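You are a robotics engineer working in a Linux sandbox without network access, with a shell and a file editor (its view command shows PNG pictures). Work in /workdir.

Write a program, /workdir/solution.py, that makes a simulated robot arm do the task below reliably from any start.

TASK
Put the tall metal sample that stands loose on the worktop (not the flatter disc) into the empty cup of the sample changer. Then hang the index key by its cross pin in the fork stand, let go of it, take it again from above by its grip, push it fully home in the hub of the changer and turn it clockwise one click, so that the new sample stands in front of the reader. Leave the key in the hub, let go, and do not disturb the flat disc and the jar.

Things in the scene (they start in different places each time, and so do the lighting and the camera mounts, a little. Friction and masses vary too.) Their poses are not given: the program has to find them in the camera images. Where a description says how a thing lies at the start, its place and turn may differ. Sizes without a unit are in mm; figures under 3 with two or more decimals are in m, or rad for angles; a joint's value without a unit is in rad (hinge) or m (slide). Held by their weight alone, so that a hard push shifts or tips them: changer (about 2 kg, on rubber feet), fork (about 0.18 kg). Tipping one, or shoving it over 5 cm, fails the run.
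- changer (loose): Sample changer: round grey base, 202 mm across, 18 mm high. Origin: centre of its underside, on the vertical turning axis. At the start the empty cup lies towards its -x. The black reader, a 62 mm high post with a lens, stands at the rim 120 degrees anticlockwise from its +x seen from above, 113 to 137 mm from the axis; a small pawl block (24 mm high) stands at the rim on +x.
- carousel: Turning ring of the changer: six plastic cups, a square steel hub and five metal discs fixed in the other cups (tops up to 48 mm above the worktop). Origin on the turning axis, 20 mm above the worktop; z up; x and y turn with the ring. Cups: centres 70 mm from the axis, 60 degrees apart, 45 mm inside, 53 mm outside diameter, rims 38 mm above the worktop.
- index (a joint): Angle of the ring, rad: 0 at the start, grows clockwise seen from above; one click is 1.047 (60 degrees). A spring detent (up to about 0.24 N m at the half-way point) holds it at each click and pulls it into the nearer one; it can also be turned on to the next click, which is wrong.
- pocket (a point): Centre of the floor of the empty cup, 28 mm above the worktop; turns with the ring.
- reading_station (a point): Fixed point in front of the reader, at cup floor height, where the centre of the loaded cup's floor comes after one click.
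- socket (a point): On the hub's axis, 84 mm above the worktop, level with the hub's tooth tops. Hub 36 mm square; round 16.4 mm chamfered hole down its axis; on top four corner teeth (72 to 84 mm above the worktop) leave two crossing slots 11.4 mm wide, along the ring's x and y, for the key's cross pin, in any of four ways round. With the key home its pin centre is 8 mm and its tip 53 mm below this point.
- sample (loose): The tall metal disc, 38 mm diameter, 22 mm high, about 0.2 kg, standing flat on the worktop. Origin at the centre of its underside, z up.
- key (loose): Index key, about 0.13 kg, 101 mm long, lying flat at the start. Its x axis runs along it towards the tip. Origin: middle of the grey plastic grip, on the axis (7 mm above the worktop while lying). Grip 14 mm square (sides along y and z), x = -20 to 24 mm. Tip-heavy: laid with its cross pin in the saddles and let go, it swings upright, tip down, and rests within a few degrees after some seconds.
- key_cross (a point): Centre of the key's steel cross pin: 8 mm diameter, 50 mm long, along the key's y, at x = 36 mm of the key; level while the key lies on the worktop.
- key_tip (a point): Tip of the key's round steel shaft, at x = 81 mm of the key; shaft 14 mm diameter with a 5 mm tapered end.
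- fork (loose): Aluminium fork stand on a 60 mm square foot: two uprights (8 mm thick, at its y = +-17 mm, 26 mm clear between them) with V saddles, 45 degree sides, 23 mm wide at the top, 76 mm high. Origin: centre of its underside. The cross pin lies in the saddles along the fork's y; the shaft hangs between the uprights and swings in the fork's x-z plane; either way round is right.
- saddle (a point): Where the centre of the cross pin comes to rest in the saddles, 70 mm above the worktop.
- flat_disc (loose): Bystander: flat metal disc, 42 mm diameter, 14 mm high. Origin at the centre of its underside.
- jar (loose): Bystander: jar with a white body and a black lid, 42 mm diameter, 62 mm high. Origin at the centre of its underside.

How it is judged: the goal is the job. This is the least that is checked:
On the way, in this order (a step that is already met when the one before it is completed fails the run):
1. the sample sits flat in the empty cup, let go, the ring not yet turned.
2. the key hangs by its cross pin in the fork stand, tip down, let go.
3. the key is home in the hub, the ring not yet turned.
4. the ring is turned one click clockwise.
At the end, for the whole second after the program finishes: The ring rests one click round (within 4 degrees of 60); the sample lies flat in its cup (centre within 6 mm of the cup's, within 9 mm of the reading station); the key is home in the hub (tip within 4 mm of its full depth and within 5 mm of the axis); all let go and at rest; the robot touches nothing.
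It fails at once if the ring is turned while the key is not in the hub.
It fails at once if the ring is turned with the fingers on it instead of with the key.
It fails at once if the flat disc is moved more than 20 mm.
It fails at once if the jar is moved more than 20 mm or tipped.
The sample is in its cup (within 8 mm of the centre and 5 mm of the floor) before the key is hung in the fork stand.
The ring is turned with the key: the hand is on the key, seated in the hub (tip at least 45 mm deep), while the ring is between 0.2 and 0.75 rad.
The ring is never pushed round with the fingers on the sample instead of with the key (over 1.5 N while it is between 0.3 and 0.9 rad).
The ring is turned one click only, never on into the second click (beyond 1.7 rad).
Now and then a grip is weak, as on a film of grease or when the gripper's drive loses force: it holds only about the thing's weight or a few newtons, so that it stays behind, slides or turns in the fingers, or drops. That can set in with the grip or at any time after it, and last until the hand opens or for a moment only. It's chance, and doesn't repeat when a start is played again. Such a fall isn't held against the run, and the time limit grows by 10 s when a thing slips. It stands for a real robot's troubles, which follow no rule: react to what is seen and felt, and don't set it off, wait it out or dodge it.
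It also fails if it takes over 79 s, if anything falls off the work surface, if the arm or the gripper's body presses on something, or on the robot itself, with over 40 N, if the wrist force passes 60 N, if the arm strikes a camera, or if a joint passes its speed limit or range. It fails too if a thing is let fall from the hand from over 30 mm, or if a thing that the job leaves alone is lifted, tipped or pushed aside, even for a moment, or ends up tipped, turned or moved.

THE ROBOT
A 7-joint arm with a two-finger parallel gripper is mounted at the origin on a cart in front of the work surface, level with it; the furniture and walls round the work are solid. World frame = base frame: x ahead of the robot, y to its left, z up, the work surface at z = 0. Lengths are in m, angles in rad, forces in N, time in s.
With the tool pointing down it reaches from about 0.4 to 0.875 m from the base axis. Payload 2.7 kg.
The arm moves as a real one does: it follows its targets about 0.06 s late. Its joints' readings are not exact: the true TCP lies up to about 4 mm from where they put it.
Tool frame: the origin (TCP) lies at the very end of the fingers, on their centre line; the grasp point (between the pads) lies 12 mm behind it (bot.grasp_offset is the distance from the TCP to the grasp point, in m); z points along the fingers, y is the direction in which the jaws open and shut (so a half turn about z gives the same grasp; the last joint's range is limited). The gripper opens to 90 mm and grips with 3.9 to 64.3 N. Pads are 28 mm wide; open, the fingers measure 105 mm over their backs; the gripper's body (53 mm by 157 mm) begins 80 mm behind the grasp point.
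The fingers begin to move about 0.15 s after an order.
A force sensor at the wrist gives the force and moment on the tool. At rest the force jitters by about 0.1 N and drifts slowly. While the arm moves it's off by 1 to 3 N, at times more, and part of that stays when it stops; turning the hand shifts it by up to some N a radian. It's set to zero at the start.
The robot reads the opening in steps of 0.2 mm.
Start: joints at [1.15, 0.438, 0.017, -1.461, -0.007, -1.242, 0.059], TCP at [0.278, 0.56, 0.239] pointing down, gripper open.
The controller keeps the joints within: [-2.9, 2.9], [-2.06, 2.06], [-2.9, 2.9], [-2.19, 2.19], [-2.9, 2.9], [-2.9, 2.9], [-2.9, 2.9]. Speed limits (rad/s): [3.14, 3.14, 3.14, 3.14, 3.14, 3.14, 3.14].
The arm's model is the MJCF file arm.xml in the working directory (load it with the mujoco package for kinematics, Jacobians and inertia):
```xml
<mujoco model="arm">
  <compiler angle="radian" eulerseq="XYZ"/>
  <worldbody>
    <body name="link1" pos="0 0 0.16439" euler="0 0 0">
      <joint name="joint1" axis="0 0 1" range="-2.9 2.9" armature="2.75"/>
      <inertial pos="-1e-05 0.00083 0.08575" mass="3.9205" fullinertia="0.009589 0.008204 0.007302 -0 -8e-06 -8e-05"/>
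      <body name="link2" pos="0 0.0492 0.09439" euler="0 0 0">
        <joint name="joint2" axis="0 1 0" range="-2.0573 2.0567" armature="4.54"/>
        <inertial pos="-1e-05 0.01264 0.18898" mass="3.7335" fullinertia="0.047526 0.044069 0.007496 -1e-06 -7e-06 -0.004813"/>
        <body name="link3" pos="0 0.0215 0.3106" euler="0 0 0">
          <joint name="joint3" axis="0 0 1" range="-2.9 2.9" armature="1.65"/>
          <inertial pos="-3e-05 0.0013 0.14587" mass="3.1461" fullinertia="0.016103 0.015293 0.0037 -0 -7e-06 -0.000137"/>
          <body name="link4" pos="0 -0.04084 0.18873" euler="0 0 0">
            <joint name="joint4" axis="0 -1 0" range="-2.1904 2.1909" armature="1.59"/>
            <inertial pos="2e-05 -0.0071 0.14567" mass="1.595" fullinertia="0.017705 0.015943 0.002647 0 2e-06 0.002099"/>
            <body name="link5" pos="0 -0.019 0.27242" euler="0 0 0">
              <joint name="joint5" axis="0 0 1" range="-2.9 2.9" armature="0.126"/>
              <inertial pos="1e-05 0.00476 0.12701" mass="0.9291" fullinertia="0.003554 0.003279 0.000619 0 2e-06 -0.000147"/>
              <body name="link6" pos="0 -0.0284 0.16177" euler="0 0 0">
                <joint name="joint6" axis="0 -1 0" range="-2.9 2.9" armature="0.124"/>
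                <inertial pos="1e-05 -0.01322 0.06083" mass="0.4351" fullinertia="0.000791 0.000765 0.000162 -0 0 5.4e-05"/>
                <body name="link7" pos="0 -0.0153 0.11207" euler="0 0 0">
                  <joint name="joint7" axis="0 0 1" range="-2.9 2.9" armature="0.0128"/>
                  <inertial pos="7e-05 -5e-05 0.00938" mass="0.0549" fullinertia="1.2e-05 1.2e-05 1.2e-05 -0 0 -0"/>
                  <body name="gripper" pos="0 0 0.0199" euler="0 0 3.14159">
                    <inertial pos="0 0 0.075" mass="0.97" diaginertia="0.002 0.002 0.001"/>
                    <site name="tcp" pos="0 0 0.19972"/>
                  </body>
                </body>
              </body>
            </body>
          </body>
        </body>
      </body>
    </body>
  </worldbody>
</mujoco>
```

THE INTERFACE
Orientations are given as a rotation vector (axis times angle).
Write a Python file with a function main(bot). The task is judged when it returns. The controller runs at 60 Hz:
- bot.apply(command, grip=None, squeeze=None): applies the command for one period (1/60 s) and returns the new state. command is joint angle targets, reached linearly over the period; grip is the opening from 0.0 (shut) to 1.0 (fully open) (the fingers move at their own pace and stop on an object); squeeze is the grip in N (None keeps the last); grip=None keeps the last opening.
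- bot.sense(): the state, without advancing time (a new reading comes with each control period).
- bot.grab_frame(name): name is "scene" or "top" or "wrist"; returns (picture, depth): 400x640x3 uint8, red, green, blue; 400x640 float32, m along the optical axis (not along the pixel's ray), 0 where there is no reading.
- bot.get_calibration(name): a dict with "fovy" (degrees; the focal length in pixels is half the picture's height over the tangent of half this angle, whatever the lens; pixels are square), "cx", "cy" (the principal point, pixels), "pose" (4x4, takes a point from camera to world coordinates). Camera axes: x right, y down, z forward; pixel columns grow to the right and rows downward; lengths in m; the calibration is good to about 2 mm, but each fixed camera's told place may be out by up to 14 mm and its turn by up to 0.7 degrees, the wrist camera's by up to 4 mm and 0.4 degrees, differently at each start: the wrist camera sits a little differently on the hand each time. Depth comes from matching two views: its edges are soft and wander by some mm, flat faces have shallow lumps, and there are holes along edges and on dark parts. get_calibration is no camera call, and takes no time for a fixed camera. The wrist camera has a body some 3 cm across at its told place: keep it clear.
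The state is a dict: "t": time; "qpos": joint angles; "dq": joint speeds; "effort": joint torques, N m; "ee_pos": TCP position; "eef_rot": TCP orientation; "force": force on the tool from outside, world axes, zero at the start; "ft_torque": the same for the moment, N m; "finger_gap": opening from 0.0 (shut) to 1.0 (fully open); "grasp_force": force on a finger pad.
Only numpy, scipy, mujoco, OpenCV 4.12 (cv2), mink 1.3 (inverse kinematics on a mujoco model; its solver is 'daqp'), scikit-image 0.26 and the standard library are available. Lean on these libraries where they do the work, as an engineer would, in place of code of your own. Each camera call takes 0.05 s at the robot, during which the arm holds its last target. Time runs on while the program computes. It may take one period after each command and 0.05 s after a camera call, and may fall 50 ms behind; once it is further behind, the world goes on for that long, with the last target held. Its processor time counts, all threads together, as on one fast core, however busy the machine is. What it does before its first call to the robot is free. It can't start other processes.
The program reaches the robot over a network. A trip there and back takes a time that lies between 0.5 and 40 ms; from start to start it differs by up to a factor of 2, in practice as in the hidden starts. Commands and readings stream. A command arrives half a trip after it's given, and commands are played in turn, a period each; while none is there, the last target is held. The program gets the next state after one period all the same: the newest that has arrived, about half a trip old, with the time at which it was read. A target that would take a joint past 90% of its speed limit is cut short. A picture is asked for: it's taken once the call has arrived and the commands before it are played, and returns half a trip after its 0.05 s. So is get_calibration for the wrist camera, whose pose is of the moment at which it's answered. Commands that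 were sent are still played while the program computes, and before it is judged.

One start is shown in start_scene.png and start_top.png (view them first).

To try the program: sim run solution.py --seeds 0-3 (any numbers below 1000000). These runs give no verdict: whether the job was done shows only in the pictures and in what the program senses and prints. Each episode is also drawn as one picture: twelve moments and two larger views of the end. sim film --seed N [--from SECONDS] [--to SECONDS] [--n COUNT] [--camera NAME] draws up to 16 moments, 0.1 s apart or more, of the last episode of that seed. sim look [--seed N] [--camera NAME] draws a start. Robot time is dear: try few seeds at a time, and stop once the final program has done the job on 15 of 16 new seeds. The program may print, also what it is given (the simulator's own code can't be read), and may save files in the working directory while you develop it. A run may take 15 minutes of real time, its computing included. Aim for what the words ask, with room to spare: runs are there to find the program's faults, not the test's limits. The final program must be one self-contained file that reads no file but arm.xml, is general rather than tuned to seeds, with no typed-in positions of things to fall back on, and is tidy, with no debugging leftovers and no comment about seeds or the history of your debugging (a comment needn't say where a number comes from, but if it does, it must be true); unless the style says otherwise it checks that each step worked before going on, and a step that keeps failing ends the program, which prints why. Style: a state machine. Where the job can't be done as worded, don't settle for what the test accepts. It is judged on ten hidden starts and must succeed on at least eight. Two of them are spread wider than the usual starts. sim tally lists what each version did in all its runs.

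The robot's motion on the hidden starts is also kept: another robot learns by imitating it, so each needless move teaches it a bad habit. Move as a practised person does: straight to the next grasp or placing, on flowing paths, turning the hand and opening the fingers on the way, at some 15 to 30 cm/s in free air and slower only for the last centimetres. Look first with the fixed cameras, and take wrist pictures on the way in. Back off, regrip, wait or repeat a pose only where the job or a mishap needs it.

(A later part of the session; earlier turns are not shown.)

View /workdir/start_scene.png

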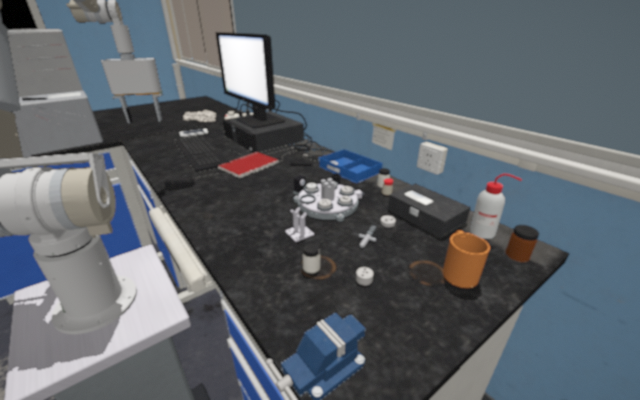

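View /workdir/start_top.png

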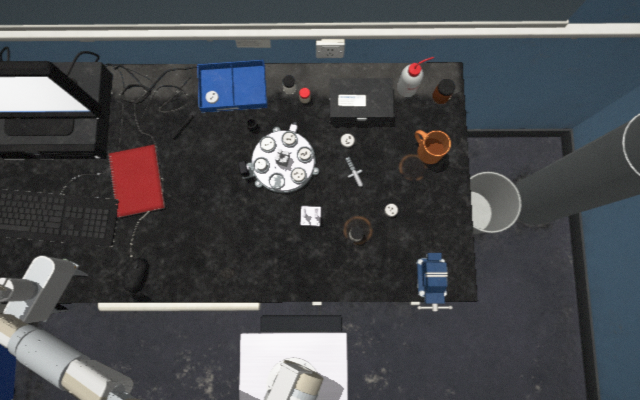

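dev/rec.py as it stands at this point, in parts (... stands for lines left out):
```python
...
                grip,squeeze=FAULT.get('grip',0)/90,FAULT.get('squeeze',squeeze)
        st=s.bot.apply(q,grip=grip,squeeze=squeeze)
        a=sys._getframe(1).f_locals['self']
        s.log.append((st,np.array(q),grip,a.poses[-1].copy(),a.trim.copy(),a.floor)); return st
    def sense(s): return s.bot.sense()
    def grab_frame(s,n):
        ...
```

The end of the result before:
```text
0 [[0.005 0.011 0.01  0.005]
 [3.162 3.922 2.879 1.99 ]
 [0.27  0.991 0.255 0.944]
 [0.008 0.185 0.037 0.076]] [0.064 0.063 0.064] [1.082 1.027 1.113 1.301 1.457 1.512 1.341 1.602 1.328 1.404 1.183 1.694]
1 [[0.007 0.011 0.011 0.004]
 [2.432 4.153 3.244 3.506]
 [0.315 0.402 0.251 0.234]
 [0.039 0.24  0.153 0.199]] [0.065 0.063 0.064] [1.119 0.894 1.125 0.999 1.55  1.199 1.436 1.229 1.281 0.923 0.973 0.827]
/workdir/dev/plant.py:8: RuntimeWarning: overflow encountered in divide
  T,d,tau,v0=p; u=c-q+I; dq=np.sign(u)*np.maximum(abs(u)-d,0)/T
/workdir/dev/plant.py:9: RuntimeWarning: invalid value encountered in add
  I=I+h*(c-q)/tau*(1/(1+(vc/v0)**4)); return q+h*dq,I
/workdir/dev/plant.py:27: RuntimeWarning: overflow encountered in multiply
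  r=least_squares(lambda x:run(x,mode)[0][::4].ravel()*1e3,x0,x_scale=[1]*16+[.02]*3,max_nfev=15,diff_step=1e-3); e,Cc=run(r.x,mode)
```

```bash
cd /workdir; cat > dev/tune.py <<'E'
import sys,glob,pickle; sys.path.insert(0,'.'); sys.path.insert(0,'dev')
from solution import *
from plant import step
np.set_printoptions(precision=2,suppress=True,linewidth=200)
D=mujoco.MjData(MODEL); refs=[]
for f in sorted(glob.glob('data/r_*')):
    log,shots,cal=pickle.load(open(f,'rb')); cfg=mink.Configuration(MODEL,log[0][1]); T=mink.FrameTask("tcp","site",1,.3); Pt=mink.PostureTask(MODEL,cost=.02*np.eye(7)[2]); Pt.set_target(np.zeros(7)); Q=[];Js=[]
    P=np.array([l[3] for l in log])
    for p in P:
        T.set_target(mink.SE3.from_rotation_and_translation(mink.SO3.from_z_radians(p[3])@mink.SO3.from_x_radians(np.pi),p[:3]))
        for _ in range(2): cfg.integrate_inplace(mink.solve_ik(cfg,[T,Pt],DT,'daqp',damping=1e-6),DT)
        Q.append(cfg.q.copy()); J=np.zeros((3,7)); mujoco.mj_jacSite(MODEL,cfg.data,J,None,0); Js.append(J)
    v=np.gradient(P,axis=0)*60; low=(np.linalg.norm(v[:,:2],axis=1)<.005)&(abs(v[:,2])<.04)&(P[:,2]<.135)
    lift=(v[:,2]>.03)&(np.linalg.norm(v[:,:2],axis=1)<.005)
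    refs.append((np.array(Q),np.array(Js),low,lift))
d=np.array([3,4.15,3,3.3,3,3.5,2])*1e-3
def sim(ff,g,a,delay,tau=.3,v0=.18,w=.001,ds=1):
    E=[];L=[]
    for Q,Js,low,lift in refs:
        q=Q[0].copy();I=np.zeros(7);cs=[q]*8;tr=np.zeros(7);s=np.zeros(7);Ih=np.zeros(7);o=[]
        for k in range(len(Q)):
            dq=Q[k]-Q[max(k-1,0)]; s=np.clip(s+dq/w,-1,1); f=s*d-Ih; Ih=Ih+DT/.3*f*(abs(dq).max()*60<.18)
            still=np.exp(-(dq*60/.1)**2)
            tr+=a*(g*still*(Q[max(k-4,0)]-q)-tr)
            cs.append(Q[k]+ff*f+tr); c0,c1=cs[-delay-1],cs[-delay]
            for i in range(4): q,I=step(q,I,c0+(c1-c0)*(i+1)/4,abs(c1-c0).max()*60,(.01,d*ds,tau,v0),DT/4)
            o.append(Js[k]@(q-Q[max(k-delay+1,0)])*1e3)
        o=np.array(o); E.append(o[np.roll(low,4)]); L.append(o[np.roll(lift,4)])
    E=np.vstack(E);L=np.vstack(L); l=np.hypot(E[:,0],E[:,1])
    return np.r_[l.mean(),np.percentile(l,98),np.percentile(abs(E[:,2]),98),np.percentile(np.hypot(L[:,0],L[:,1]),95)]
for ff,g,a in ((0,0,0),(0,1,.15),(0,2,.08),(.7,0,0),(1,0,0),(.8,1,.15),(.8,.6,.25),(.8,2,.06)):
    print(ff,g,a,sim(ff,g,a,4),sim(ff,g,a,6,tau=.45,v0=.12,ds=1.2))
E
python dev/tune.py
```

```text
0 0 0 [0.31 1.42 1.51 3.56] [0.64 2.98 2.52 3.96]
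0 1 0.15 [0.11 0.68 0.72 3.19] [0.34 1.47 1.18 3.59]
0 2 0.08 [0.08 0.51 0.7  3.06] [0.38 2.12 1.79 3.19]
0.7 0 0 [0.13 0.65 0.73 1.1 ] [0.43 1.47 1.47 1.75]
1 0 0 [0.31 1.4  0.77 0.81] [0.34 0.94 1.1  0.87]
0.8 1 0.15 [0.12 0.39 0.71 0.8 ] [0.32 1.57 1.23 1.42]
0.8 0.6 0.25 [0.14 0.43 0.7  0.79] [0.3  1.23 1.   1.43]
0.8 2 0.06 [0.09 0.49 0.7  0.8 ] [0.29 1.62 1.55 1.57]
```

```bash
cd /workdir; python - <<'E'
s=open('solution.py').read()
def between(a,b): 
    i=s.index(a); return i,(s.index(b,i) if b else len(s))
def put(a,b,new):
    global s
    i,j=between(a,b); s=s[:i]+new+s[j:]
def rep(a,b):
    global s
    assert a in s,a; s=s.replace(a,b)

rep("from scipy.spatial.transform","from scipy.spatial import KDTree\nfrom scipy.spatial.transform")
put("CLICK = np.pi / 3","Place = ",'''CLICK = np.pi / 3
PLAY = 0.115  # how far the hand turns before the cross pin drives the ring

# Hand (the flank and the top of the pads, in the tool frame, were measured with the wrist camera)
FULL_GAP = 0.090
FINGER_FLANK, PAD_TOP = 0.0137, -0.0509

# Where the fingertips hold things
SAMPLE_HOLD = 0.0095  # below the sample's top, which keeps them clear of the cup's rim
LYING_KEY_HOLD = 0.0045  # below the key's axis
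UPRIGHT_KEY_HOLD = 0.030  # below the end of the grip

# Motion
SPEED, TURN_SPEED, CREEP = 0.27, 1.7, 0.03
CARRY_HEIGHT = 0.115  # of the fingertips, empty or with the sample
KEY_HEIGHT = 0.170  # of the fingertips with the key, clear of everything even when it hangs tip down
MAX_TRIES = 4

''')
rep('Place = namedtuple("Place", "xy yaw")','Place = namedtuple("Place", "xy yaw")\nFace = namedtuple("Face", "centre normal")')
rep('''def tool_frame(state):''','''def middle(xy):
    """Centre of the smallest rectangle round the points."""
    return np.array(cv2.minAreaRect(np.float32(xy))[0])


def cup_of(ring):
    """Centre of the cup that is empty at the start."""
    return ring.xy - CUP_CIRCLE * heading(ring.yaw)


def tool_frame(state):''')
rep('''        near = np.abs(value - terms @ plane) < tolerance
        plane =''','''        near = np.abs(value - terms @ plane) < tolerance
        if near.sum() < 10:
            break
        plane =''')
put("    def __init__(self, depth, calibration, mount, state):","def calibrate_mount",'''    def __init__(self, depth, calibration, mount, state):
        rotation, tcp = tool_frame(state)
        self.local = transform(back_project(depth, calibration), mount[:3, :3], mount[:3, 3])
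        kernel = np.ones((3, 3), np.uint8)
        spread = cv2.dilate(depth, kernel) - cv2.erode(np.where(depth > 0, depth, 9), kernel)
        x, y, z = cv2.split(self.local)
        between_fingers = np.abs(y) < state["finger_gap"] * FULL_GAP / 2 - 0.002
        off_hand = (z > 0.008) | ((z > -0.07) & (between_fingers | (x > FINGER_FLANK + 0.004)))
        self.valid = (depth > 0) & (spread < 0.008) & off_hand
        self.cloud, self.floor = levelled(back_project(depth, calibration), rotation @ mount[:3, :3],
                                          rotation @ mount[:3, 3] + tcp, tcp, (0.005, 0.002))

    def around(self, xy, radius, low, high):
        """World points between two heights, within a radius of a spot."""
        height = self.cloud[..., 2]
        points = self.cloud[self.valid & (height > low) & (height < high)]
        return points[distance(points, xy) < radius].astype(float)

    def at_hand(self, radius, inner=0.0, outer=0.004):
        """Tool-frame points near the TCP, between two distances from the jaws' middle plane."""
        aside = np.abs(self.local[..., 1])
        points = self.local[self.valid & (aside >= inner) & (aside < outer)]
        return points[np.hypot(points[:, 0], points[:, 2]) < radius].astype(float)


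''')
rep("    middle = (left + right) / 2\n    behind_pad = np.abs(y - middle)","    centre = (left + right) / 2\n    behind_pad = np.abs(y - centre)")
rep("y[flanks] - middle,","y[flanks] - centre,"); rep("FINGER_FLANK, middle, pad_top","FINGER_FLANK, centre, pad_top")
put("def survey_loose","# ---------------------------------------------------------------- fine",'''def survey_loose(view, changer):
    """Places of the fork, key and sample among the bright things that stand on the bare worktop.

    The sizes expected are those of the blurred outlines, a little over the true ones."""
    best = {}
    everything = view.cloud[view.valid]
    for pixels in blobs(view.bright & (distance(view.cloud, changer.xy) > 0.106), 60):
        points = view.cloud[pixels].astype(float)
        xy, height = np.median(points[:, :2], axis=0), np.median(points[:, 2])
        nearby = everything[distance(everything, xy) < 0.04]
        surround = nearby[distance(nearby, xy) > 0.028, 2]
        if height > 0.03 or len(surround) == 0:
            continue
        pixel = np.median(view.pixel_size[pixels])
        size = 2 * pixel * np.sqrt(len(points) / np.pi)
        short, long = np.sort(cv2.minAreaRect(np.float32(pixels).T)[1]) * pixel
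        disc = (long - short) / 0.006, np.median(surround) / 0.004
        readings = [
            ("sample", Place(xy, 0.0), ((size - 0.0413) / 0.002, (height - 0.019) / 0.003, *disc)),
            ("flat disc", Place(xy, 0.0), ((size - 0.0453) / 0.002, (height - 0.011) / 0.003, *disc)),
            ("key", key_from_above(points[:, :2]),
             ((size - 0.046) / 0.004, (long - 0.096) / 0.007, (height - 0.010) / 0.004)),
            ("fork", fork_from_above(nearby[(nearby[:, 2] > 0.04) & (distance(nearby, xy) < 0.03), :2]),
             ((size - 0.070) / 0.005, (long - short) / 0.010))]
        misfit, name, place = min((np.linalg.norm(m), name, place) for name, place, m in readings if place)
        if misfit < best.get(name, (4.0,))[0]:
            best[name] = misfit, place
    return {name: place for name, (_, place) in best.items()}


''')
rep("def survey_loose",'''def fork_from_above(xy):
    """Place of the fork from points on its uprights, which spread most along its y."""
    return Place(middle(xy), bearing(main_axis(xy)) + np.pi / 2) if len(xy) > 8 else None


def survey_loose''')
put("def find_ring","# ---------------------------------------------------------------- motion",'''def find_ring(view, guess, coarse):
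    """Axis and turn of the ring (within a quarter turn of the guess) from the hub's teeth and the cups' rims."""
    teeth = thin(view.around(guess.xy, 0.045 if coarse else 0.032, HUB_TOP - 0.003, HUB_TOP + 0.003), 400)[:, :2]
    if len(teeth) < 60:
        return None
    centre = middle(teeth) if coarse else guess.xy
    rims = thin(view.around(centre, 0.1, CUP_RIM - 0.002, CUP_RIM + 0.002), 900)[:, :2]
    if len(rims) < 100:
        return None
    turns = [Place(centre, yaw) for yaw in guess.yaw + np.radians(np.arange(-90, 90, 2))]
    ring = max(turns, key=lambda r: np.mean(off_teeth(teeth[::3], r) < 0) + np.mean(off_rims(rims[::3], r) < 0))
    rims = rims[off_rims(rims, ring) < 0.002]
    ring, share = fit_outline(lambda r: np.r_[off_teeth(teeth, r), off_rims(rims, r)], ring)
    return ring if share > 0.7 and len(rims) > 60 else None


def find_fork(view, guess, loaded=False):
    """The fork, from the tops of its two uprights (and the cross pin on them, if it is loaded)."""
    tops = thin(view.around(guess.xy, 0.042, 0.066, 0.079), 400)[:, :2]
    if len(tops) < 60:
        return None

    def outside(fork):
        local = to_local(tops, fork)
        uprights = box_distance(np.abs(local) - [0, 0.017], [0.0135, 0.004])
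        return np.minimum(uprights, box_distance(local, [0.007, 0.031])) if loaded else uprights

    fork, share = fit_outline(outside, guess if loaded else fork_from_above(tops))
    return fork if share > 0.8 and np.ptp(to_local(tops, fork)[:, 1]) > 0.03 else None


def loose_things(view, ring, fork, low):
    """Point sets of the separate things over `low` that lie on the worktop or on top of the changer."""
    height, radius = view.cloud[..., 2], distance(view.cloud, ring.xy)
    on_worktop = (radius > 0.104) & (height > low) & (height < 0.048)
    on_worktop &= (height > 0.009) | (distance(view.cloud, fork.xy) > 0.045)
    on_changer = (radius > 0.029) & (radius < 0.112) & (height > 0.051) & (height < 0.095)
    for pixels in blobs(view.valid & (on_worktop | on_changer), 500):
        yield view.cloud[pixels].astype(float)


def sample_face(points):
    """The sample's top face, if that is what most of these points lie on."""
    if len(points) < 300:
        return None
    points = thin(points, 800)
    mean = points.mean(axis=0)
    offsets = points - mean
    plane = fit_plane(offsets[:, :2], offsets[:, 2], (0.006, 0.003, 0.002))
    top = offsets[np.abs(offsets[:, :2] @ plane[:2] + plane[2] - offsets[:, 2]) < 0.002, :2]
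    if len(top) < 0.6 * len(points):
        return None
    centre, radius = cv2.minEnclosingCircle(np.float32(top))
    filled = cv2.contourArea(cv2.convexHull(np.float32(top))) / (np.pi * radius ** 2)
    normal = np.r_[-plane[:2], 1] / np.hypot(np.hypot(*plane[:2]), 1)
    if abs(2 * radius - SAMPLE_WIDTH) > 0.005 or filled < 0.7 or normal[2] < 0.8:
        return None
    return Face(mean + np.r_[centre, plane @ [*centre, 1]], normal)


def find_sample_at_cup(view, ring):
    return sample_face(view.around(cup_of(ring), 0.038, CUP_RIM + 0.005, 0.07))


def is_seated(face, ring):
    """Does the sample sit flat on the floor of its cup?"""
    return (face is not None and face.normal[2] > np.cos(0.09) and distance(face.centre, cup_of(ring)) < 0.006
            and abs(face.centre[2] - CUP_FLOOR - SAMPLE_HEIGHT) < 0.0025)


def find_sample(view, ring, fork, near):
    """Top face of the sample nearest a spot. The flat disc is too low to be taken for it."""
    faces = [sample_face(points) for points in loose_things(view, ring, fork, 0.0175)]
    faces = [face for face in faces + [find_sample_at_cup(view, ring)] if face]
    return min(faces, key=lambda face: distance(face.centre, near), default=None)


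def find_held_sample(view):
    """Tool-frame top face of the sample in the fingers."""
    return sample_face(view.at_hand(0.035, outer=0.02))


def find_lying_key(view, ring, fork):
    """Place of a lying key, from its outline, and the height of the middle of its grip."""
    for points in loose_things(view, ring, fork, 0.005):
        points = thin(points, 600)
        xy = points[:, :2]
        guess = key_from_above(xy)
        if guess is None:
            continue

        def outside(key):
            local = to_local(xy, key)
            return np.minimum(box_distance(local - [(KEY_END + KEY_TIP) / 2, 0], [0.0505, 0.007]),
                              box_distance(local - [KEY_PIN, 0], [0.004, 0.025]))

        key, share = fit_outline(outside, guess)
        grip = points[distance(points, key.xy) < 0.006, 2]
        if share > 0.85 and np.ptp(to_local(xy, key)[:, 0]) > 0.075 and len(grip) > 10:
            return key, max(np.median(grip), KEY_WIDTH) - KEY_WIDTH / 2
    return None, None


def find_held_pin(view):
    """Tool-frame (x, z) of the cross pin of a key whose pin lies across the jaws."""
    arms = view.at_hand(0.065, inner=0.011, outer=0.025)
    if len(arms) < 15:
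        return None
    return np.median(arms[:, ::2], axis=0) + [-0.0009, 0.0034]  # from the side seen to the centre


def same_hold(before, after):
    """Does the held thing lie in the fingers as it did in an earlier picture?"""
    old, new = before.at_hand(0.05), after.at_hand(0.05)
    return len(old) > 0 and len(new) > 0 and np.percentile(KDTree(new).query(thin(old, 200))[0], 80) < 0.003


def find_held_upright_key(view):
    """Tool-frame (x, z) of the end of the grip and of the tip of a key held from above."""
    x, _, z = view.at_hand(0.06).T
    if len(z) < 100:
        return None, None
    end = np.percentile(z, 10)
    flank = (z > end + 0.005) & (z < end + 0.038)
    if flank.sum() < 30:
        return None, None
    lean, side = fit_plane(z[flank] - end - 0.022, x[flank], (0.004, 0.002, 0.001))
    lean *= abs(lean) > 0.035  # less than that is lost in the depth's lumps
    axis = side - 0.0063  # the depth's blur takes a little off the half width
    length = KEY_TIP - KEY_END
    return np.array([axis - 0.022 * lean, end]), np.array([axis + (length - 0.022) * lean, end + length])


def find_key_end(view, xy):
    """Centre of the end face of the grip of a key that stands upright near a spot."""
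    points = view.around(xy, 0.03, 0.11, 0.165)
    if len(points) < 60:
        return None
    return points[points[:, 2] > np.percentile(points[:, 2], 90) - 0.003].mean(axis=0)


def is_home(end, ring):
    return end is not None and abs(end[2] - PIN_HOME - KEY_ABOVE_PIN) < 0.0025 and distance(end, ring.xy) < 0.007


''')
put("class Arm:",None,'''class Arm:
    """Plays strokes of the pose (x, y, z, yaw, elbow swing) with the tool pointing down."""

    STICTION = np.array([2.6, 3.5, 2.6, 2.8, 2.6, 3.0, 1.7]) * 1e-3  # servo error that friction causes

    def __init__(self, bot):
        self.bot = bot
        self.state = bot.sense()
        self.configuration = mink.Configuration(MODEL, np.array(self.state["qpos"]))
        self.tool_task = mink.FrameTask("tcp", "site", position_cost=1.0, orientation_cost=0.3, lm_damping=1e-3)
        self.elbow_task = mink.PostureTask(MODEL, cost=0.02 * np.eye(7)[2])
        self.limits = [mink.ConfigurationLimit(MODEL, min_distance_from_limits=0.015),
                       mink.VelocityLimit(MODEL, {MODEL.joint(j).name: 2.3 for j in range(7)})]
        rotation, tcp = tool_frame(self.state)
        self.base = np.r_[tcp, bearing(rotation[:, 0]), self.state["qpos"][2]]
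        self.pose, self.step, self.coast = self.base.copy(), np.zeros(5), np.zeros(5)
        self.strokes = []
        self.clock = 0.0
        self.sliding, self.absorbed = np.zeros(7), np.zeros(7)
        self.forces = deque([np.array(self.state["force"])], 3)
        self.floor = 0.0  # the worktop's height as the joints report it
        self.opening, self.squeeze = FULL_GAP, 30.0
        self.held_width = None

    @property
    def goal(self):
        return self.base + sum(stroke.shift for stroke in self.strokes)

    @property
    def xy(self):
        return self.goal[:2]

    @property
    def height(self):
        return self.goal[2] - self.floor

    @property
    def yaw(self):
        return self.goal[3]

    @property
    def gap(self):
        return self.state["finger_gap"] * FULL_GAP

    @property
    def force(self):
        return np.mean(self.forces, axis=0)

    def friction_lead(self, velocity):
        """Lead on the joint targets that overcomes friction, fading as the servos' own integrators take it up."""
        self.sliding = np.clip(self.sliding + velocity * DT / 0.001, -1, 1)
        lead = self.sliding * self.STICTION - self.absorbed
        if np.abs(velocity).max() < 0.18:
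            self.absorbed += lead * DT / 0.3
        return lead

    def tick(self):
        """One control period. Raises Dropped if the fingers close on what they held."""
        self.clock += DT
        self.coast *= 0.8
        self.base = self.base + self.coast + sum(s.shift for s in self.strokes if s.end <= self.clock)
        self.strokes = [s for s in self.strokes if s.end > self.clock]
        pose = self.base + sum(s.at(self.clock) for s in self.strokes)
        self.pose, self.step = pose, pose - self.pose

        down = mink.SO3.from_z_radians(pose[3]) @ mink.SO3.from_x_radians(np.pi)
        self.tool_task.set_target(mink.SE3.from_rotation_and_translation(down, pose[:3]))
        self.elbow_task.set_target(pose[4] * np.eye(7)[2])
        velocity = mink.solve_ik(self.configuration, [self.tool_task, self.elbow_task], DT, "daqp",
                                 damping=1e-6, limits=self.limits)
        self.configuration.integrate_inplace(velocity, DT)
        self.state = self.bot.apply(self.configuration.q + self.friction_lead(velocity),
                                    grip=self.opening / FULL_GAP, squeeze=self.squeeze)
        self.forces.append(np.array(self.state["force"]))
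        if self.held_width and self.gap < self.held_width - 0.006:
            self.held_width = None
            self.brake()
            raise Dropped

    def brake(self):
        """Give up the rest of the plan and run out."""
        self.base, self.strokes, self.coast = self.pose.copy(), [], self.step.copy()

    def stop_pressing(self):
        """Give up the rest of the plan and stay at the height that the hand has reached."""
        self.base, self.strokes = self.pose.copy(), []
        self.base[2] = self.state["ee_pos"][2] + 0.0003

    def plan(self, xy=None, height=None, yaw=None, speed=SPEED, turn_speed=TURN_SPEED, start=None):
        """Add a stroke from the end of the plan so far to a new goal."""
        origin = self.goal
        goal = origin.copy()
        if xy is not None:
            goal[:2] = xy
        if height is not None:
            goal[2] = height + self.floor
        if yaw is not None:
            goal[3] = yaw
        # Near the last joint's limits the elbow swings out to supply the rest of the yaw.
        twist = goal[3] - bearing(goal)
        goal[4] = 1.3 * (max(twist - 2.8, 0) + min(twist + 2.7, 0))
        # A long move bows outwards where its chord would pass nearer the base than the hand can go.
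        halfway = (origin + goal)[:2] / 2
        inside = min(0.45, (np.hypot(*origin[:2]) + np.hypot(*goal[:2])) / 2) - np.hypot(*halfway)
        bow = np.r_[heading(bearing(halfway)) * 1.3 * max(inside, 0), 0, 0, 0]
        stroke = Stroke(self.clock if start is None else start, goal - origin, speed, turn_speed, bow)
        self.strokes.append(stroke)
        return stroke

    def play(self, until=None):
        """Play the plan out; True if `until` cut it short."""
        while self.strokes:
            self.tick()
            if until and until():
                return True
        return False

    def wait(self, seconds, until=None):
        for _ in range(round(seconds / DT)):
            self.tick()
            if until and until():
                return True
        return False

    def travel(self, xy, height, yaw, clear=None, opening=None, hover=None):
        """Rise, cross over to a spot at `height` and sink to `hover`, turning and setting the fingers on the way.

        The crossing starts as the hand passes the height `clear`."""
        nearby = distance(self.xy, xy) < 0.02 and abs(yaw - self.yaw) < 0.3
        if nearby and hover is not None:
            height, hover = hover, None
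        if self.height < height - 0.005:
            clear = min(self.height + 0.03 if clear is None else clear, height - 0.01)
            self.plan(height=height)
            self.play(until=lambda: self.pose[2] - self.floor > clear)
        crossing = self.plan(xy, height, yaw)
        if hover is not None:
            self.plan(height=hover, speed=0.15, start=crossing.end - 0.3)
        if opening is not None:
            self.wait(0.1)
            self.opening = opening
        self.play()

    def lower(self, xy, height, yaw, slow=0.010, yielding=False):
        """Line up and go down, slowly for the last stretch; False if something stops the hand.

        A yielding hand gives way to sideways forces during the slow stretch."""
        rest = self.force
        line_up = self.plan(xy, yaw=yaw, speed=0.12)
        fast = self.plan(height=min(height + slow, self.height), speed=0.2)
        delay = max(line_up.end - fast.end, 0.0)
        fast.start, fast.end = fast.start + delay, fast.end + delay
        self.plan(height=height, speed=CREEP, start=fast.end - fast.ramp / 2)

        def blocked():
            push = self.force - rest
            sideways = np.hypot(*push[:2])
            if yielding and self.clock > fast.end and sideways > 2.5:
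                self.base[:2] += 0.0008 * DT * push[:2] * (1 - 2.5 / sideways)
            return push[2] > 7.0

        if self.play(blocked) or self.wait(0.05, blocked):
            self.stop_pressing()
            return False
        return True

    def grasp(self, width, squeeze):
        """Close on something of this width, a second time if the grip feels weak. Opens again if it fails."""
        opening = self.opening
        for _ in range(2):
            self.opening, self.squeeze = 0.0, squeeze
            self.wait(0.8, until=lambda: self.gap < width - 0.004 or (
                self.gap < width + 0.002 and self.state["grasp_force"] > 0.5 * squeeze))
            found = abs(self.gap - width) < 0.003
            if found and self.state["grasp_force"] > 0.5 * squeeze:
                self.held_width = width
                return True
            self.release(opening)
            if not found:
                break
        return False

    def release(self, opening):
        self.held_width, self.opening = None, opening
        self.wait(0.8, until=lambda: self.gap > opening - 0.003)


# ---------------------------------------------------------------- the job

class Job:
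    """Each state does one step, checks it, and returns the next state (None when done).

    survey > pick_sample > place_sample > pick_key > hang_key > regrip_key > insert_key > turn_ring > withdraw
    Mishaps lead through search_sample, search_key, lay_key_down or retake_key_in_hub back into that line."""

    def __init__(self, bot):
        self.bot = bot
        self.arm = Arm(bot)
        self.ring = self.fork = self.key = self.sample = None
        self.ring_start = None  # the ring's yaw before the click, once it has been seen from close by
        self.sample_tilt_axis = None
        self.survey_error = None  # from the top camera's places to the wrist camera's
        self.loaded = self.hung = False
        self.obstacles = self.calibration = self.mount = None

    def run(self):
        state, tries = self.survey, Counter()
        while state:
            name = state.__name__
            tries[name] += 1
            if tries[name] > MAX_TRIES:
                raise Stuck(f"the step {name} keeps failing")
            print(f"{self.arm.state['t']:5.1f} s  {name}")
            try:
                state = state()
            except Dropped:
                state = self.failed("it slipped out of the fingers",
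                                    self.search_key if self.loaded else self.search_sample)

    @staticmethod
    def failed(reason, next_state):
        print(f"         {reason}")
        return next_state

    def look(self):
        _, depth = self.bot.grab_frame("wrist")
        view = WristView(depth, self.calibration, self.mount, self.bot.sense())
        self.arm.floor = view.floor
        return view

    def measure_ring(self, view):
        ring = find_ring(view, self.ring, coarse=self.ring_start is None)
        if ring:
            self.ring = ring
            if self.ring_start is None:
                self.ring_start = ring.yaw
        return ring is not None

    def survey(self):
        top = FixedView(self.bot, "top")
        self.ring = survey_changer(top)
        found = survey_loose(top, self.ring)
        missing = {"sample", "key", "fork"} - set(found)
        if missing:
            return self.failed(f"not in sight: {', '.join(sorted(missing))}", self.survey)
        self.sample, self.key, self.fork = found["sample"], found["key"], found["fork"]
        self.obstacles = top.cloud[top.valid & (top.height > 0.010)]
        _, depth = self.bot.grab_frame("wrist")
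        self.calibration = self.bot.get_calibration("wrist")
        self.mount = calibrate_mount(depth, self.calibration, self.bot.sense())
        return self.pick_sample

    # The sample

    def sample_yaw(self):
        """The yaw that needs least turning among those that leave the hand room round the sample."""
        xy = self.sample.xy
        if self.sample_tilt_axis is not None:
            return nearest_yaw(self.sample_tilt_axis + np.pi / 2, np.pi, self.arm.yaw, xy)
        reach = distance(self.obstacles, xy)
        near = self.obstacles[(reach > 0.027) & (reach < 0.11)]
        hand = np.where(near[:, 2:] > 0.085, [0.027, 0.079], [0.014, 0.036])

        def cost(yaw):
            room = box_distance(to_local(near[:, :2], Place(xy, yaw)), hand).min(initial=0.015)
            return 0.3 * abs(yaw - self.arm.yaw) + abs(yaw - self.ring.yaw) - 200 * room

        return min(bearing(xy) + np.radians(np.arange(-120, 121, 10)), key=cost)

    def pick_sample(self):
        arm = self.arm
        hover = CARRY_HEIGHT if distance(self.sample.xy, self.ring.xy) < 0.11 else 0.09
        arm.travel(self.sample.xy, CARRY_HEIGHT, self.sample_yaw(), opening=0.052, hover=hover)
        face = find_sample(self.look(), self.ring, self.fork, self.sample.xy)
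        if face is None or distance(face.centre, self.sample.xy) > 0.045:
            return self.failed("the sample is not where it was seen", self.search_sample)
        if self.survey_error is None:
            self.survey_error = face.centre[:2] - self.sample.xy
            self.ring, self.key, self.fork = (Place(place.xy + self.survey_error, place.yaw)
                                              for place in (self.ring, self.key, self.fork))
            self.obstacles[:, :2] += self.survey_error
        self.sample = Place(face.centre[:2], 0.0)
        hold = face.centre - SAMPLE_HOLD * face.normal
        if not arm.lower(hold[:2], hold[2], arm.yaw, slow=0.012):
            return self.failed("the fingers met something", self.search_sample)
        if not arm.grasp(SAMPLE_WIDTH, 25):
            return self.failed("no hold on the sample", self.search_sample)
        return self.place_sample

    def place_sample(self):
        arm = self.arm
        # The camera faces the hub, with the hand already turning towards the key.
        yaw = np.clip((arm.yaw + wrist_yaw(self.key.yaw, self.key.xy)) / 2, self.ring.yaw - 0.7, self.ring.yaw + 0.7)
        arm.travel(cup_of(self.ring), CARRY_HEIGHT, yaw)
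        view = self.look()
        held = find_held_sample(view)
        if held is None or not self.measure_ring(view):
            return self.failed("cannot make out the sample and its cup", self.place_sample)
        underside = held.centre + SAMPLE_HEIGHT * held.normal
        lowest = underside[2] + SAMPLE_WIDTH / 2 * np.hypot(*held.normal[:2])
        xy = cup_of(self.ring) - (held.centre[0] + underside[0]) / 2 * heading(yaw)
        if not arm.lower(xy, max(CUP_FLOOR + lowest, CUP_RIM + 0.0015), yaw, slow=0.014):
            face = find_sample_at_cup(self.look(), self.ring)
            if face is None or face.centre[2] > CUP_RIM + SAMPLE_HEIGHT - 0.003:
                return self.failed("the sample caught on the rim", self.place_sample)
        arm.release(0.048)
        if not is_seated(find_sample_at_cup(self.look(), self.ring), self.ring):
            return self.failed("the sample is not flat in its cup", self.search_sample)
        self.loaded = True
        return self.pick_key

    # The key

    def pick_key(self):
        """Take the lying key by its grip, tip on the camera's side so that the cross pin stays in view."""
        arm = self.arm
        hover = CARRY_HEIGHT if distance(self.key.xy, self.ring.xy) < 0.14 else 0.09
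        arm.travel(self.key.xy, CARRY_HEIGHT, wrist_yaw(self.key.yaw, self.key.xy), opening=0.028, hover=hover)
        key, height = find_lying_key(self.look(), self.ring, self.fork)
        if key is None:
            return self.failed("the key is not where it was seen", self.search_key)
        self.key, turn = key, wrap(key.yaw - arm.yaw)
        if abs(turn) > 0.3:
            return self.failed("the key lies another way round", self.pick_key)
        if not arm.lower(key.xy + 0.002 * heading(key.yaw), height - LYING_KEY_HOLD, arm.yaw + turn, slow=0.012):
            return self.failed("the fingers met something", self.search_key)
        if not arm.grasp(KEY_WIDTH, 50):
            return self.failed("no hold on the key", self.search_key)
        return self.hang_key

    def hang_key(self):
        """Lay the cross pin in the saddles, wherever the key has come to lie in the fingers."""
        arm = self.arm
        yaw = nearest_yaw(self.fork.yaw, np.pi, arm.yaw, self.fork.xy)
        arm.travel(self.fork.xy - KEY_PIN * heading(yaw), KEY_HEIGHT - 0.01, yaw)
        view = self.look()
        pin, fork = find_held_pin(view), find_fork(view, self.fork)
        if pin is None:
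            return self.failed("cannot see the cross pin", self.lay_key_down)
        if fork is None:
            return self.failed("cannot make out the fork", self.hang_key)
        self.fork = fork
        yaw += wrap(fork.yaw - yaw, np.pi)
        target = SADDLE + pin[1] + 0.0005
        arm.lower(fork.xy - pin[0] * heading(yaw), target, yaw)
        if arm.height > target + 0.004 or not same_hold(view, self.look()):
            return self.failed("the cross pin is not in the saddles", self.hang_key)
        arm.release(0.034)
        return self.regrip_key

    def lay_key_down(self):
        arm = self.arm
        arm.travel(self.key.xy, KEY_HEIGHT, wrist_yaw(self.key.yaw, self.key.xy))
        arm.lower(self.key.xy, KEY_WIDTH / 2 - LYING_KEY_HOLD, arm.yaw, slow=0.1)
        arm.release(0.034)
        return self.search_key

    def watch_key_settle(self):
        """End of the hanging key's grip once it has stopped swinging, or None."""
        previous = None
        for _ in range(25):
            view = self.look()
            end = find_key_end(view, self.fork.xy)
            if end is not None and previous is not None and np.linalg.norm(end - previous) < 0.0015:
                self.fork = find_fork(view, self.fork, loaded=True) or self.fork
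                if distance(end, self.fork.xy) < 0.014 and abs(end[2] - SADDLE - KEY_ABOVE_PIN) < 0.004:
                    return end
            previous = end
            self.arm.wait(0.05)
        return None

    def regrip_key(self):
        """Take the hanging key with the jaws along its swing, so that they square it up."""
        arm = self.arm
        yaw = nearest_yaw(self.fork.yaw + np.pi / 2, np.pi, arm.yaw, self.fork.xy)
        arm.travel(self.fork.xy, 0.155, yaw, clear=0.12, opening=0.046)
        end = self.watch_key_settle()
        if end is None:
            return self.failed("the key does not hang in the fork", self.search_key)
        self.hung = True
        yaw += wrap(self.fork.yaw + np.pi / 2 - yaw, np.pi)
        xy = self.fork.xy + heading(yaw) * (heading(yaw) @ (end[:2] - self.fork.xy))
        # A moderate squeeze lets the key slide in the fingers before a jam in the hub can load the wrist.
        if not (arm.lower(xy, end[2] - UPRIGHT_KEY_HOLD, yaw, slow=0.006) and arm.grasp(KEY_WIDTH, 25)):
            return self.failed("no hold on the hanging key", self.regrip_key)
        return self.insert_key

    def slot_yaw(self):
        """The nearest yaw that lines the cross pin up with a slot and leaves room for the click."""
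        return nearest_yaw(self.ring.yaw, np.pi / 2, self.arm.yaw, self.ring.xy, -CLICK - PLAY)

    def insert_key(self):
        arm = self.arm
        arm.travel(self.ring.xy, KEY_HEIGHT + 0.005, self.slot_yaw(), clear=0.145)
        view = self.look()
        end, tip = find_held_upright_key(view)
        if end is None or not self.measure_ring(view):
            return self.failed("cannot make out the key and the hub", self.insert_key)
        if abs(tip[0] - end[0]) > 0.003:
            arm.squeeze = 8  # lets the hole straighten a key that has turned in the fingers
        yaw = arm.yaw + wrap(self.ring.yaw - arm.yaw, np.pi / 2)
        home = PIN_HOME - KEY_BELOW_PIN + tip[1]
        arm.lower(self.ring.xy - tip[0] * heading(yaw), home - 0.001, yaw, slow=0.055, yielding=True)
        return self.check_key_home()

    def check_key_home(self):
        end = find_key_end(self.look(), self.ring.xy)
        if is_home(end, self.ring):
            return self.turn_ring
        if end is not None and end[2] < HUB_TOP + KEY_ABOVE_PIN + 0.008:
            return self.failed("the key is in the hole but not home", self.retake_key_in_hub)
        return self.failed("the key missed the hole", self.insert_key)

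    def retake_key_in_hub(self):
        """A fresh hold on a key that stands in the hub, and a push to send it home."""
        arm = self.arm
        arm.release(0.034)
        if distance(arm.xy, self.ring.xy) > 0.008:
            arm.travel(self.ring.xy, KEY_HEIGHT, self.slot_yaw(), clear=0.145)
        view = self.look()
        end = find_key_end(view, self.ring.xy)
        if end is None or not self.measure_ring(view):
            return self.failed("the key is not in the hub", self.search_key)
        if not (arm.lower(self.ring.xy, end[2] - UPRIGHT_KEY_HOLD, self.slot_yaw()) and arm.grasp(KEY_WIDTH, 25)):
            return self.failed("no hold on the key", self.retake_key_in_hub)
        if is_home(end, self.ring):
            return self.turn_ring
        arm.lower(arm.xy, PIN_HOME + KEY_ABOVE_PIN - UPRIGHT_KEY_HOLD - 0.001, arm.yaw, slow=0.03, yielding=True)
        return self.check_key_home()

    # The click

    def left_to_turn(self):
        return self.ring.yaw - (self.ring_start - CLICK)

    def turn_ring(self):
        arm = self.arm
        arm.squeeze = 60
        start, left = arm.yaw, self.left_to_turn()
        in_slot = start + wrap(self.ring.yaw - start, np.pi / 2)
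        arm.plan(yaw=in_slot - left - np.sign(left) * PLAY, turn_speed=1.0)
        if arm.play(until=lambda: arm.gap > KEY_WIDTH + 0.0025):
            # The grip is prising the jaws open: bring the hand back in line with the ring before letting go.
            arm.brake()
            arm.wait(0.25)
            self.measure_ring(self.look())
            arm.plan(yaw=in_slot - (left - self.left_to_turn()), turn_speed=1.0)
            arm.play()
            return self.failed("the key turned in the fingers", self.retake_key_in_hub)
        arm.release(0.034)
        view = self.look()
        if not self.measure_ring(view) or abs(self.left_to_turn()) > np.radians(2.8):
            return self.failed("the ring is not at its click", self.retake_key_in_hub)
        if not is_home(find_key_end(view, self.ring.xy), self.ring):
            return self.failed("the key is no longer home", self.retake_key_in_hub)
        return self.withdraw

    def withdraw(self):
        self.arm.plan(height=PIN_HOME + KEY_ABOVE_PIN + 0.025, speed=0.2)
        self.arm.play()
        print(f"Done: the ring has turned {np.degrees(self.ring_start - self.ring.yaw):.1f} degrees.")

    # Finding a thing again

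    def lookouts(self, height, opening):
        """Wrist pictures from where the hand is, from over the changer and from well beside it."""
        arm = self.arm
        arm.opening = max(arm.opening, opening)
        arm.wait(0.15)
        beside = 0.55 * heading(bearing(self.ring.xy) - 0.7)
        for xy in (arm.xy, self.ring.xy, beside):
            arm.travel(xy, max(height, arm.height), nearest_yaw(arm.yaw, np.pi, arm.yaw, xy), clear=height)
            yield self.look()
            height = KEY_HEIGHT

    def seen_from_top(self, name):
        place = survey_loose(FixedView(self.bot, "top"), self.ring).get(name)
        if place and self.survey_error is not None:
            return Place(place.xy + self.survey_error, place.yaw)
        return place

    def search_sample(self):
        for view in self.lookouts(CARRY_HEIGHT, 0.052):
            face = find_sample(view, self.ring, self.fork, self.arm.xy)
            if face and distance(face.centre, self.ring.xy) < 0.11:
                self.measure_ring(view)
            if is_seated(face, self.ring):
                self.loaded = True
                return self.pick_key
            self.sample = Place(face.centre[:2], 0.0) if face else self.seen_from_top("sample")
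            # A tilted sample is taken across its level diameter.
            self.sample_tilt_axis = bearing(face.normal) + np.pi / 2 if face and face.normal[2] < 0.99 else None
            if self.sample:
                return self.pick_sample
        raise Stuck("the sample is nowhere to be seen standing on a flat face")

    def search_key(self):
        for view in self.lookouts(0.155, 0.034):
            if find_key_end(view, self.fork.xy) is not None:
                return self.regrip_key
            if self.hung and find_key_end(view, self.ring.xy) is not None:
                return self.retake_key_in_hub
            key = find_lying_key(view, self.ring, self.fork)[0] or self.seen_from_top("key")
            if key:
                self.key = key
                return self.pick_key
        raise Stuck("the key is nowhere to be seen in a place where it can be taken")


def main(bot):
    try:
        Job(bot).run()
    except Stuck as reason:
        print(f"Stopped: {reason}.")
''')
rep("import deque, namedtuple","import Counter, deque, namedtuple")
open('solution.py','w').write(s)
r=open('dev/rec.py').read().replace("a.poses[-1].copy(),a.trim.copy()","a.pose.copy(),None"); open('dev/rec.py','w').write(r)
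E
cat > dev/t_replay.py <<'E'
import sys; sys.path.insert(0,'.'); sys.path.insert(0,'dev')
from solution import *
from inhand import load
import pickle,time
np.set_printoptions(precision=4,suppress=True,linewidth=200)
for f in sys.argv[1:]:
    log,shots,cal=pickle.load(open(f,'rb'))
    class B:
        def grab_frame(s,n): return shots[0][1]
        def get_calibration(s,n): return cal[n]
    top=FixedView(B(),'top'); ring=survey_changer(top); o=survey_loose(top,ring); fork=o['fork']; V=load(f); G=lambda t:[x[1] for x in V if x[0]==t]
    t0=time.process_time(); fc=find_sample(G('pick_sample')[0],ring,fork,o['sample'].xy); print(f,fc,time.process_time()-t0); off=fc.centre[:2]-o['sample'].xy
    r=find_ring(G('place_sample')[0],Place(ring.xy+off,ring.yaw),True); print(' ring',r,'coarse err',r.xy-ring.xy-off,r.yaw-ring.yaw); ring=r
    print(' held',find_held_sample(G('place_sample')[0])); fc=find_sample_at_cup(G('place_sample')[-1],ring); print(' cup',fc,fc.centre[:2]-cup_of(ring),is_seated(fc,ring))
    t0=time.process_time(); k=find_lying_key(G('pick_key')[0],ring,fork); print(' key',k,k[0].xy-o['key'].xy-off,wrap(k[0].yaw-o['key'].yaw),time.process_time()-t0)
    h=G('hang_key'); fk=find_fork(h[0],Place(fork.xy+off,fork.yaw)); print(' pin',find_held_pin(h[0]),fk,fk.xy-fork.xy-off,wrap(fk.yaw-fork.yaw,np.pi),same_hold(h[0],h[1]))
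    g=(G('regrip_key') or G('watch_key_settle'))[-1]; print(' hanging',find_key_end(g,fk.xy),find_fork(g,fk,True))
    h=G('insert_key')+G('check_key_home'); print(' upright',find_held_upright_key(h[0]),find_key_end(h[1],ring.xy),find_key_end(G('turn_ring')[0],ring.xy))
E
python dev/t_survey.py 2>&1 | head -20 | cut -c1-120;  sed -i 's/v.sharp/v.valid/' dev/inhand.py; python dev/t_replay.py data/r_*
```

```text
[0.008 0.02  0.01  0.003] [  70.2     -0.038 -180.145] ['sample', 'key', 'flat disc', 'fork']
[0.006 0.018 0.009 0.002] [  71.429   -3.545 -180.994] ['sample', 'key', 'fork', 'flat disc']
[0.006 0.018 0.01  0.002] [  68.558   -2.843 -179.252] ['key', 'fork', 'sample', 'flat disc']
[0.005 0.018 0.01  0.002] [  70.708   -3.928 -179.036] ['key', 'fork', 'flat disc', 'sample']
[0.005 0.018 0.01  0.002] [  65.765   -4.147 -181.755] ['key', 'sample', 'fork', 'flat disc']
[0.005 0.018 0.009 0.003] [  67.661   -2.442 -183.311] ['sample', 'key', 'flat disc', 'fork']
[0.005 0.018 0.009 0.002] [  68.829   -3.79  -177.51 ] ['key', 'fork', 'sample', 'flat disc']
[0.005 0.019 0.009 0.002] [  68.816   -1.355 -179.533] ['flat disc', 'key', 'fork', 'sample']
[0.005 0.018 0.009 0.003] [  68.625   -4.399 -179.247] ['sample', 'key', 'fork', 'flat disc']
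[0.005 0.019 0.01  0.002] [  69.64    -1.485 -179.566] ['flat disc', 'key', 'fork', 'sample']
[0.005 0.018 0.01  0.002] [  70.783   -0.053 -182.225] ['key', 'fork', 'sample', 'flat disc']
[0.005 0.018 0.009 0.002] [  71.75    -4.136 -182.181] ['sample', 'key', 'fork', 'flat disc']
[0.004 0.018 0.009 0.002] [  70.33    -3.614 -179.699] ['flat disc', 'key', 'fork', 'sample']
[0.005 0.018 0.01  0.002] [  67.329   -2.461 -177.85 ] ['key', 'fork', 'sample', 'flat disc']
[0.005 0.019 0.01  0.002] [  68.838   -4.981 -179.029] ['sample', 'key', 'fork', 'flat disc']
[0.005 0.019 0.01  0.003] [  68.122    0.785 -177.955] ['key', 'fork', 'flat disc', 'sample']
[0.005 0.019 0.011 0.002] [  66.441   -2.515 -177.971] ['key', 'fork', 'sample', 'flat disc']
[0.005 0.017 0.009 0.002] [  70.797   -3.621 -177.326] ['key', 'fork', 'sample', 'flat disc']
[0.005 0.017 0.009 0.003] [  70.822   -2.204 -178.275] ['flat disc', 'key', 'fork', 'sample']
[0.005 0.017 0.01  0.002] [  69.594   -0.923 -180.156] ['key', 'fork', 'flat disc', 'sample']
data/r_812591.pkl Face(centre=array([ 0.5057, -0.1441,  0.0223]), normal=array([0.0025, 0.0047, 1.    ])) 0.006238359999999998
 ring Place(xy=array([0.6339, 0.2047]), yaw=np.float64(0.0956727977986511)) coarse err [-0.      0.0011] 0.025859627718877815
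 held Face(centre=array([ 0.0013, -0.0002, -0.011 ]), normal=array([-0.0011, -0.0033,  1.    ]))
 cup Face(centre=array([0.5648, 0.197 , 0.0508]), normal=array([ 0.0034, -0.0009,  1.    ])) [ 0.0006 -0.0011] True
 key (Place(xy=array([ 0.6873, -0.1773]), yaw=np.float64(-2.3325635734424766)), np.float64(0.007362234622240066)) [-0.0021 -0.0009] 0.012110236442615108 0.011040820000000062
 pin [ 0.0343 -0.0056] Place(xy=array([ 0.5451, -0.0651]), yaw=np.float64(2.8350219977241546)) [-0.0037 -0.0012] -0.1482053305410993 True
 hanging [ 0.5461 -0.0661  0.1264] Place(xy=array([ 0.544 , -0.0657]), yaw=np.float64(2.856801368030636))
 upright (array([ 0.0005, -0.0319]), array([0.0005, 0.0691])) [0.6356 0.2048 0.1325] [0.6349 0.2046 0.1328]
data/r_812718.pkl Face(centre=array([ 0.6693, -0.147 ,  0.0223]), normal=array([-0.0049,  0.0024,  1.    ])) 0.006947199999999931
 ring Place(xy=array([0.4707, 0.223 ]), yaw=np.float64(0.5345910723455863)) coarse err [0.0032 0.0011] -0.023914288292599006
 held Face(centre=array([-0.0001, -0.0002, -0.0107]), normal=array([-0.0042,  0.0001,  1.    ]))
 cup Face(centre=array([0.4096, 0.1867, 0.0507]), normal=array([0.0108, 0.003 , 0.9999])) [-0.0009 -0.0006] True
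 key (Place(xy=array([ 0.5591, -0.3598]), yaw=np.float64(-2.120416891849313)), np.float64(0.007078787062317133)) [0.0015 0.0018] -0.009652102742719215 0.012434439999999825
 pin [ 0.0325 -0.0054] Place(xy=array([ 0.4116, -0.1491]), yaw=np.float64(3.0685400377947083)) [0.0006 0.0021] 0.006167588745263242 True
 hanging [ 0.4107 -0.15    0.1261] Place(xy=array([ 0.4112, -0.1492]), yaw=np.float64(3.0564756886325943))
 upright (array([-0.0017, -0.0316]), array([-0.0017,  0.0694])) [0.4702 0.2243 0.1323] [0.4707 0.2238 0.1326]
data/r_812804.pkl Face(centre=array([0.6276, 0.0489, 0.0222]), normal=array([ 0.0026, -0.0055,  1.    ])) 0.0070209799999998435
 ring Place(xy=array([0.5799, 0.2362]), yaw=np.float64(-0.4910520146730445)) coarse err [0.0003 0.003 ] -0.002359824114632425
 held Face(centre=array([ 0.0021,  0.0004, -0.0106]), normal=array([ 0.0011, -0.0054,  1.    ]))
 cup Face(centre=array([0.5198, 0.2669, 0.0505]), normal=array([ 0.0022, -0.0027,  1.    ])) [ 0.0015 -0.0023] True
 key (Place(xy=array([ 0.5777, -0.1457]), yaw=np.float64(-1.1493202662536197)), np.float64(0.007365687035024166)) [0.     0.0008] 8.941226981118433e-05 0.013383600000000051
 pin [ 0.0353 -0.0026] Place(xy=array([0.493 , 0.0601]), yaw=np.float64(2.692091512561984)) [-0.0002  0.0004] -0.03320108959351176 True
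 hanging [0.4931 0.0606 0.1258] Place(xy=array([0.4933, 0.0605]), yaw=np.float64(2.683341378519836))
 upright (array([-0.0004, -0.0311]), array([-0.0004,  0.0699])) [0.5817 0.2359 0.132 ] [0.5828 0.2362 0.1321]
```

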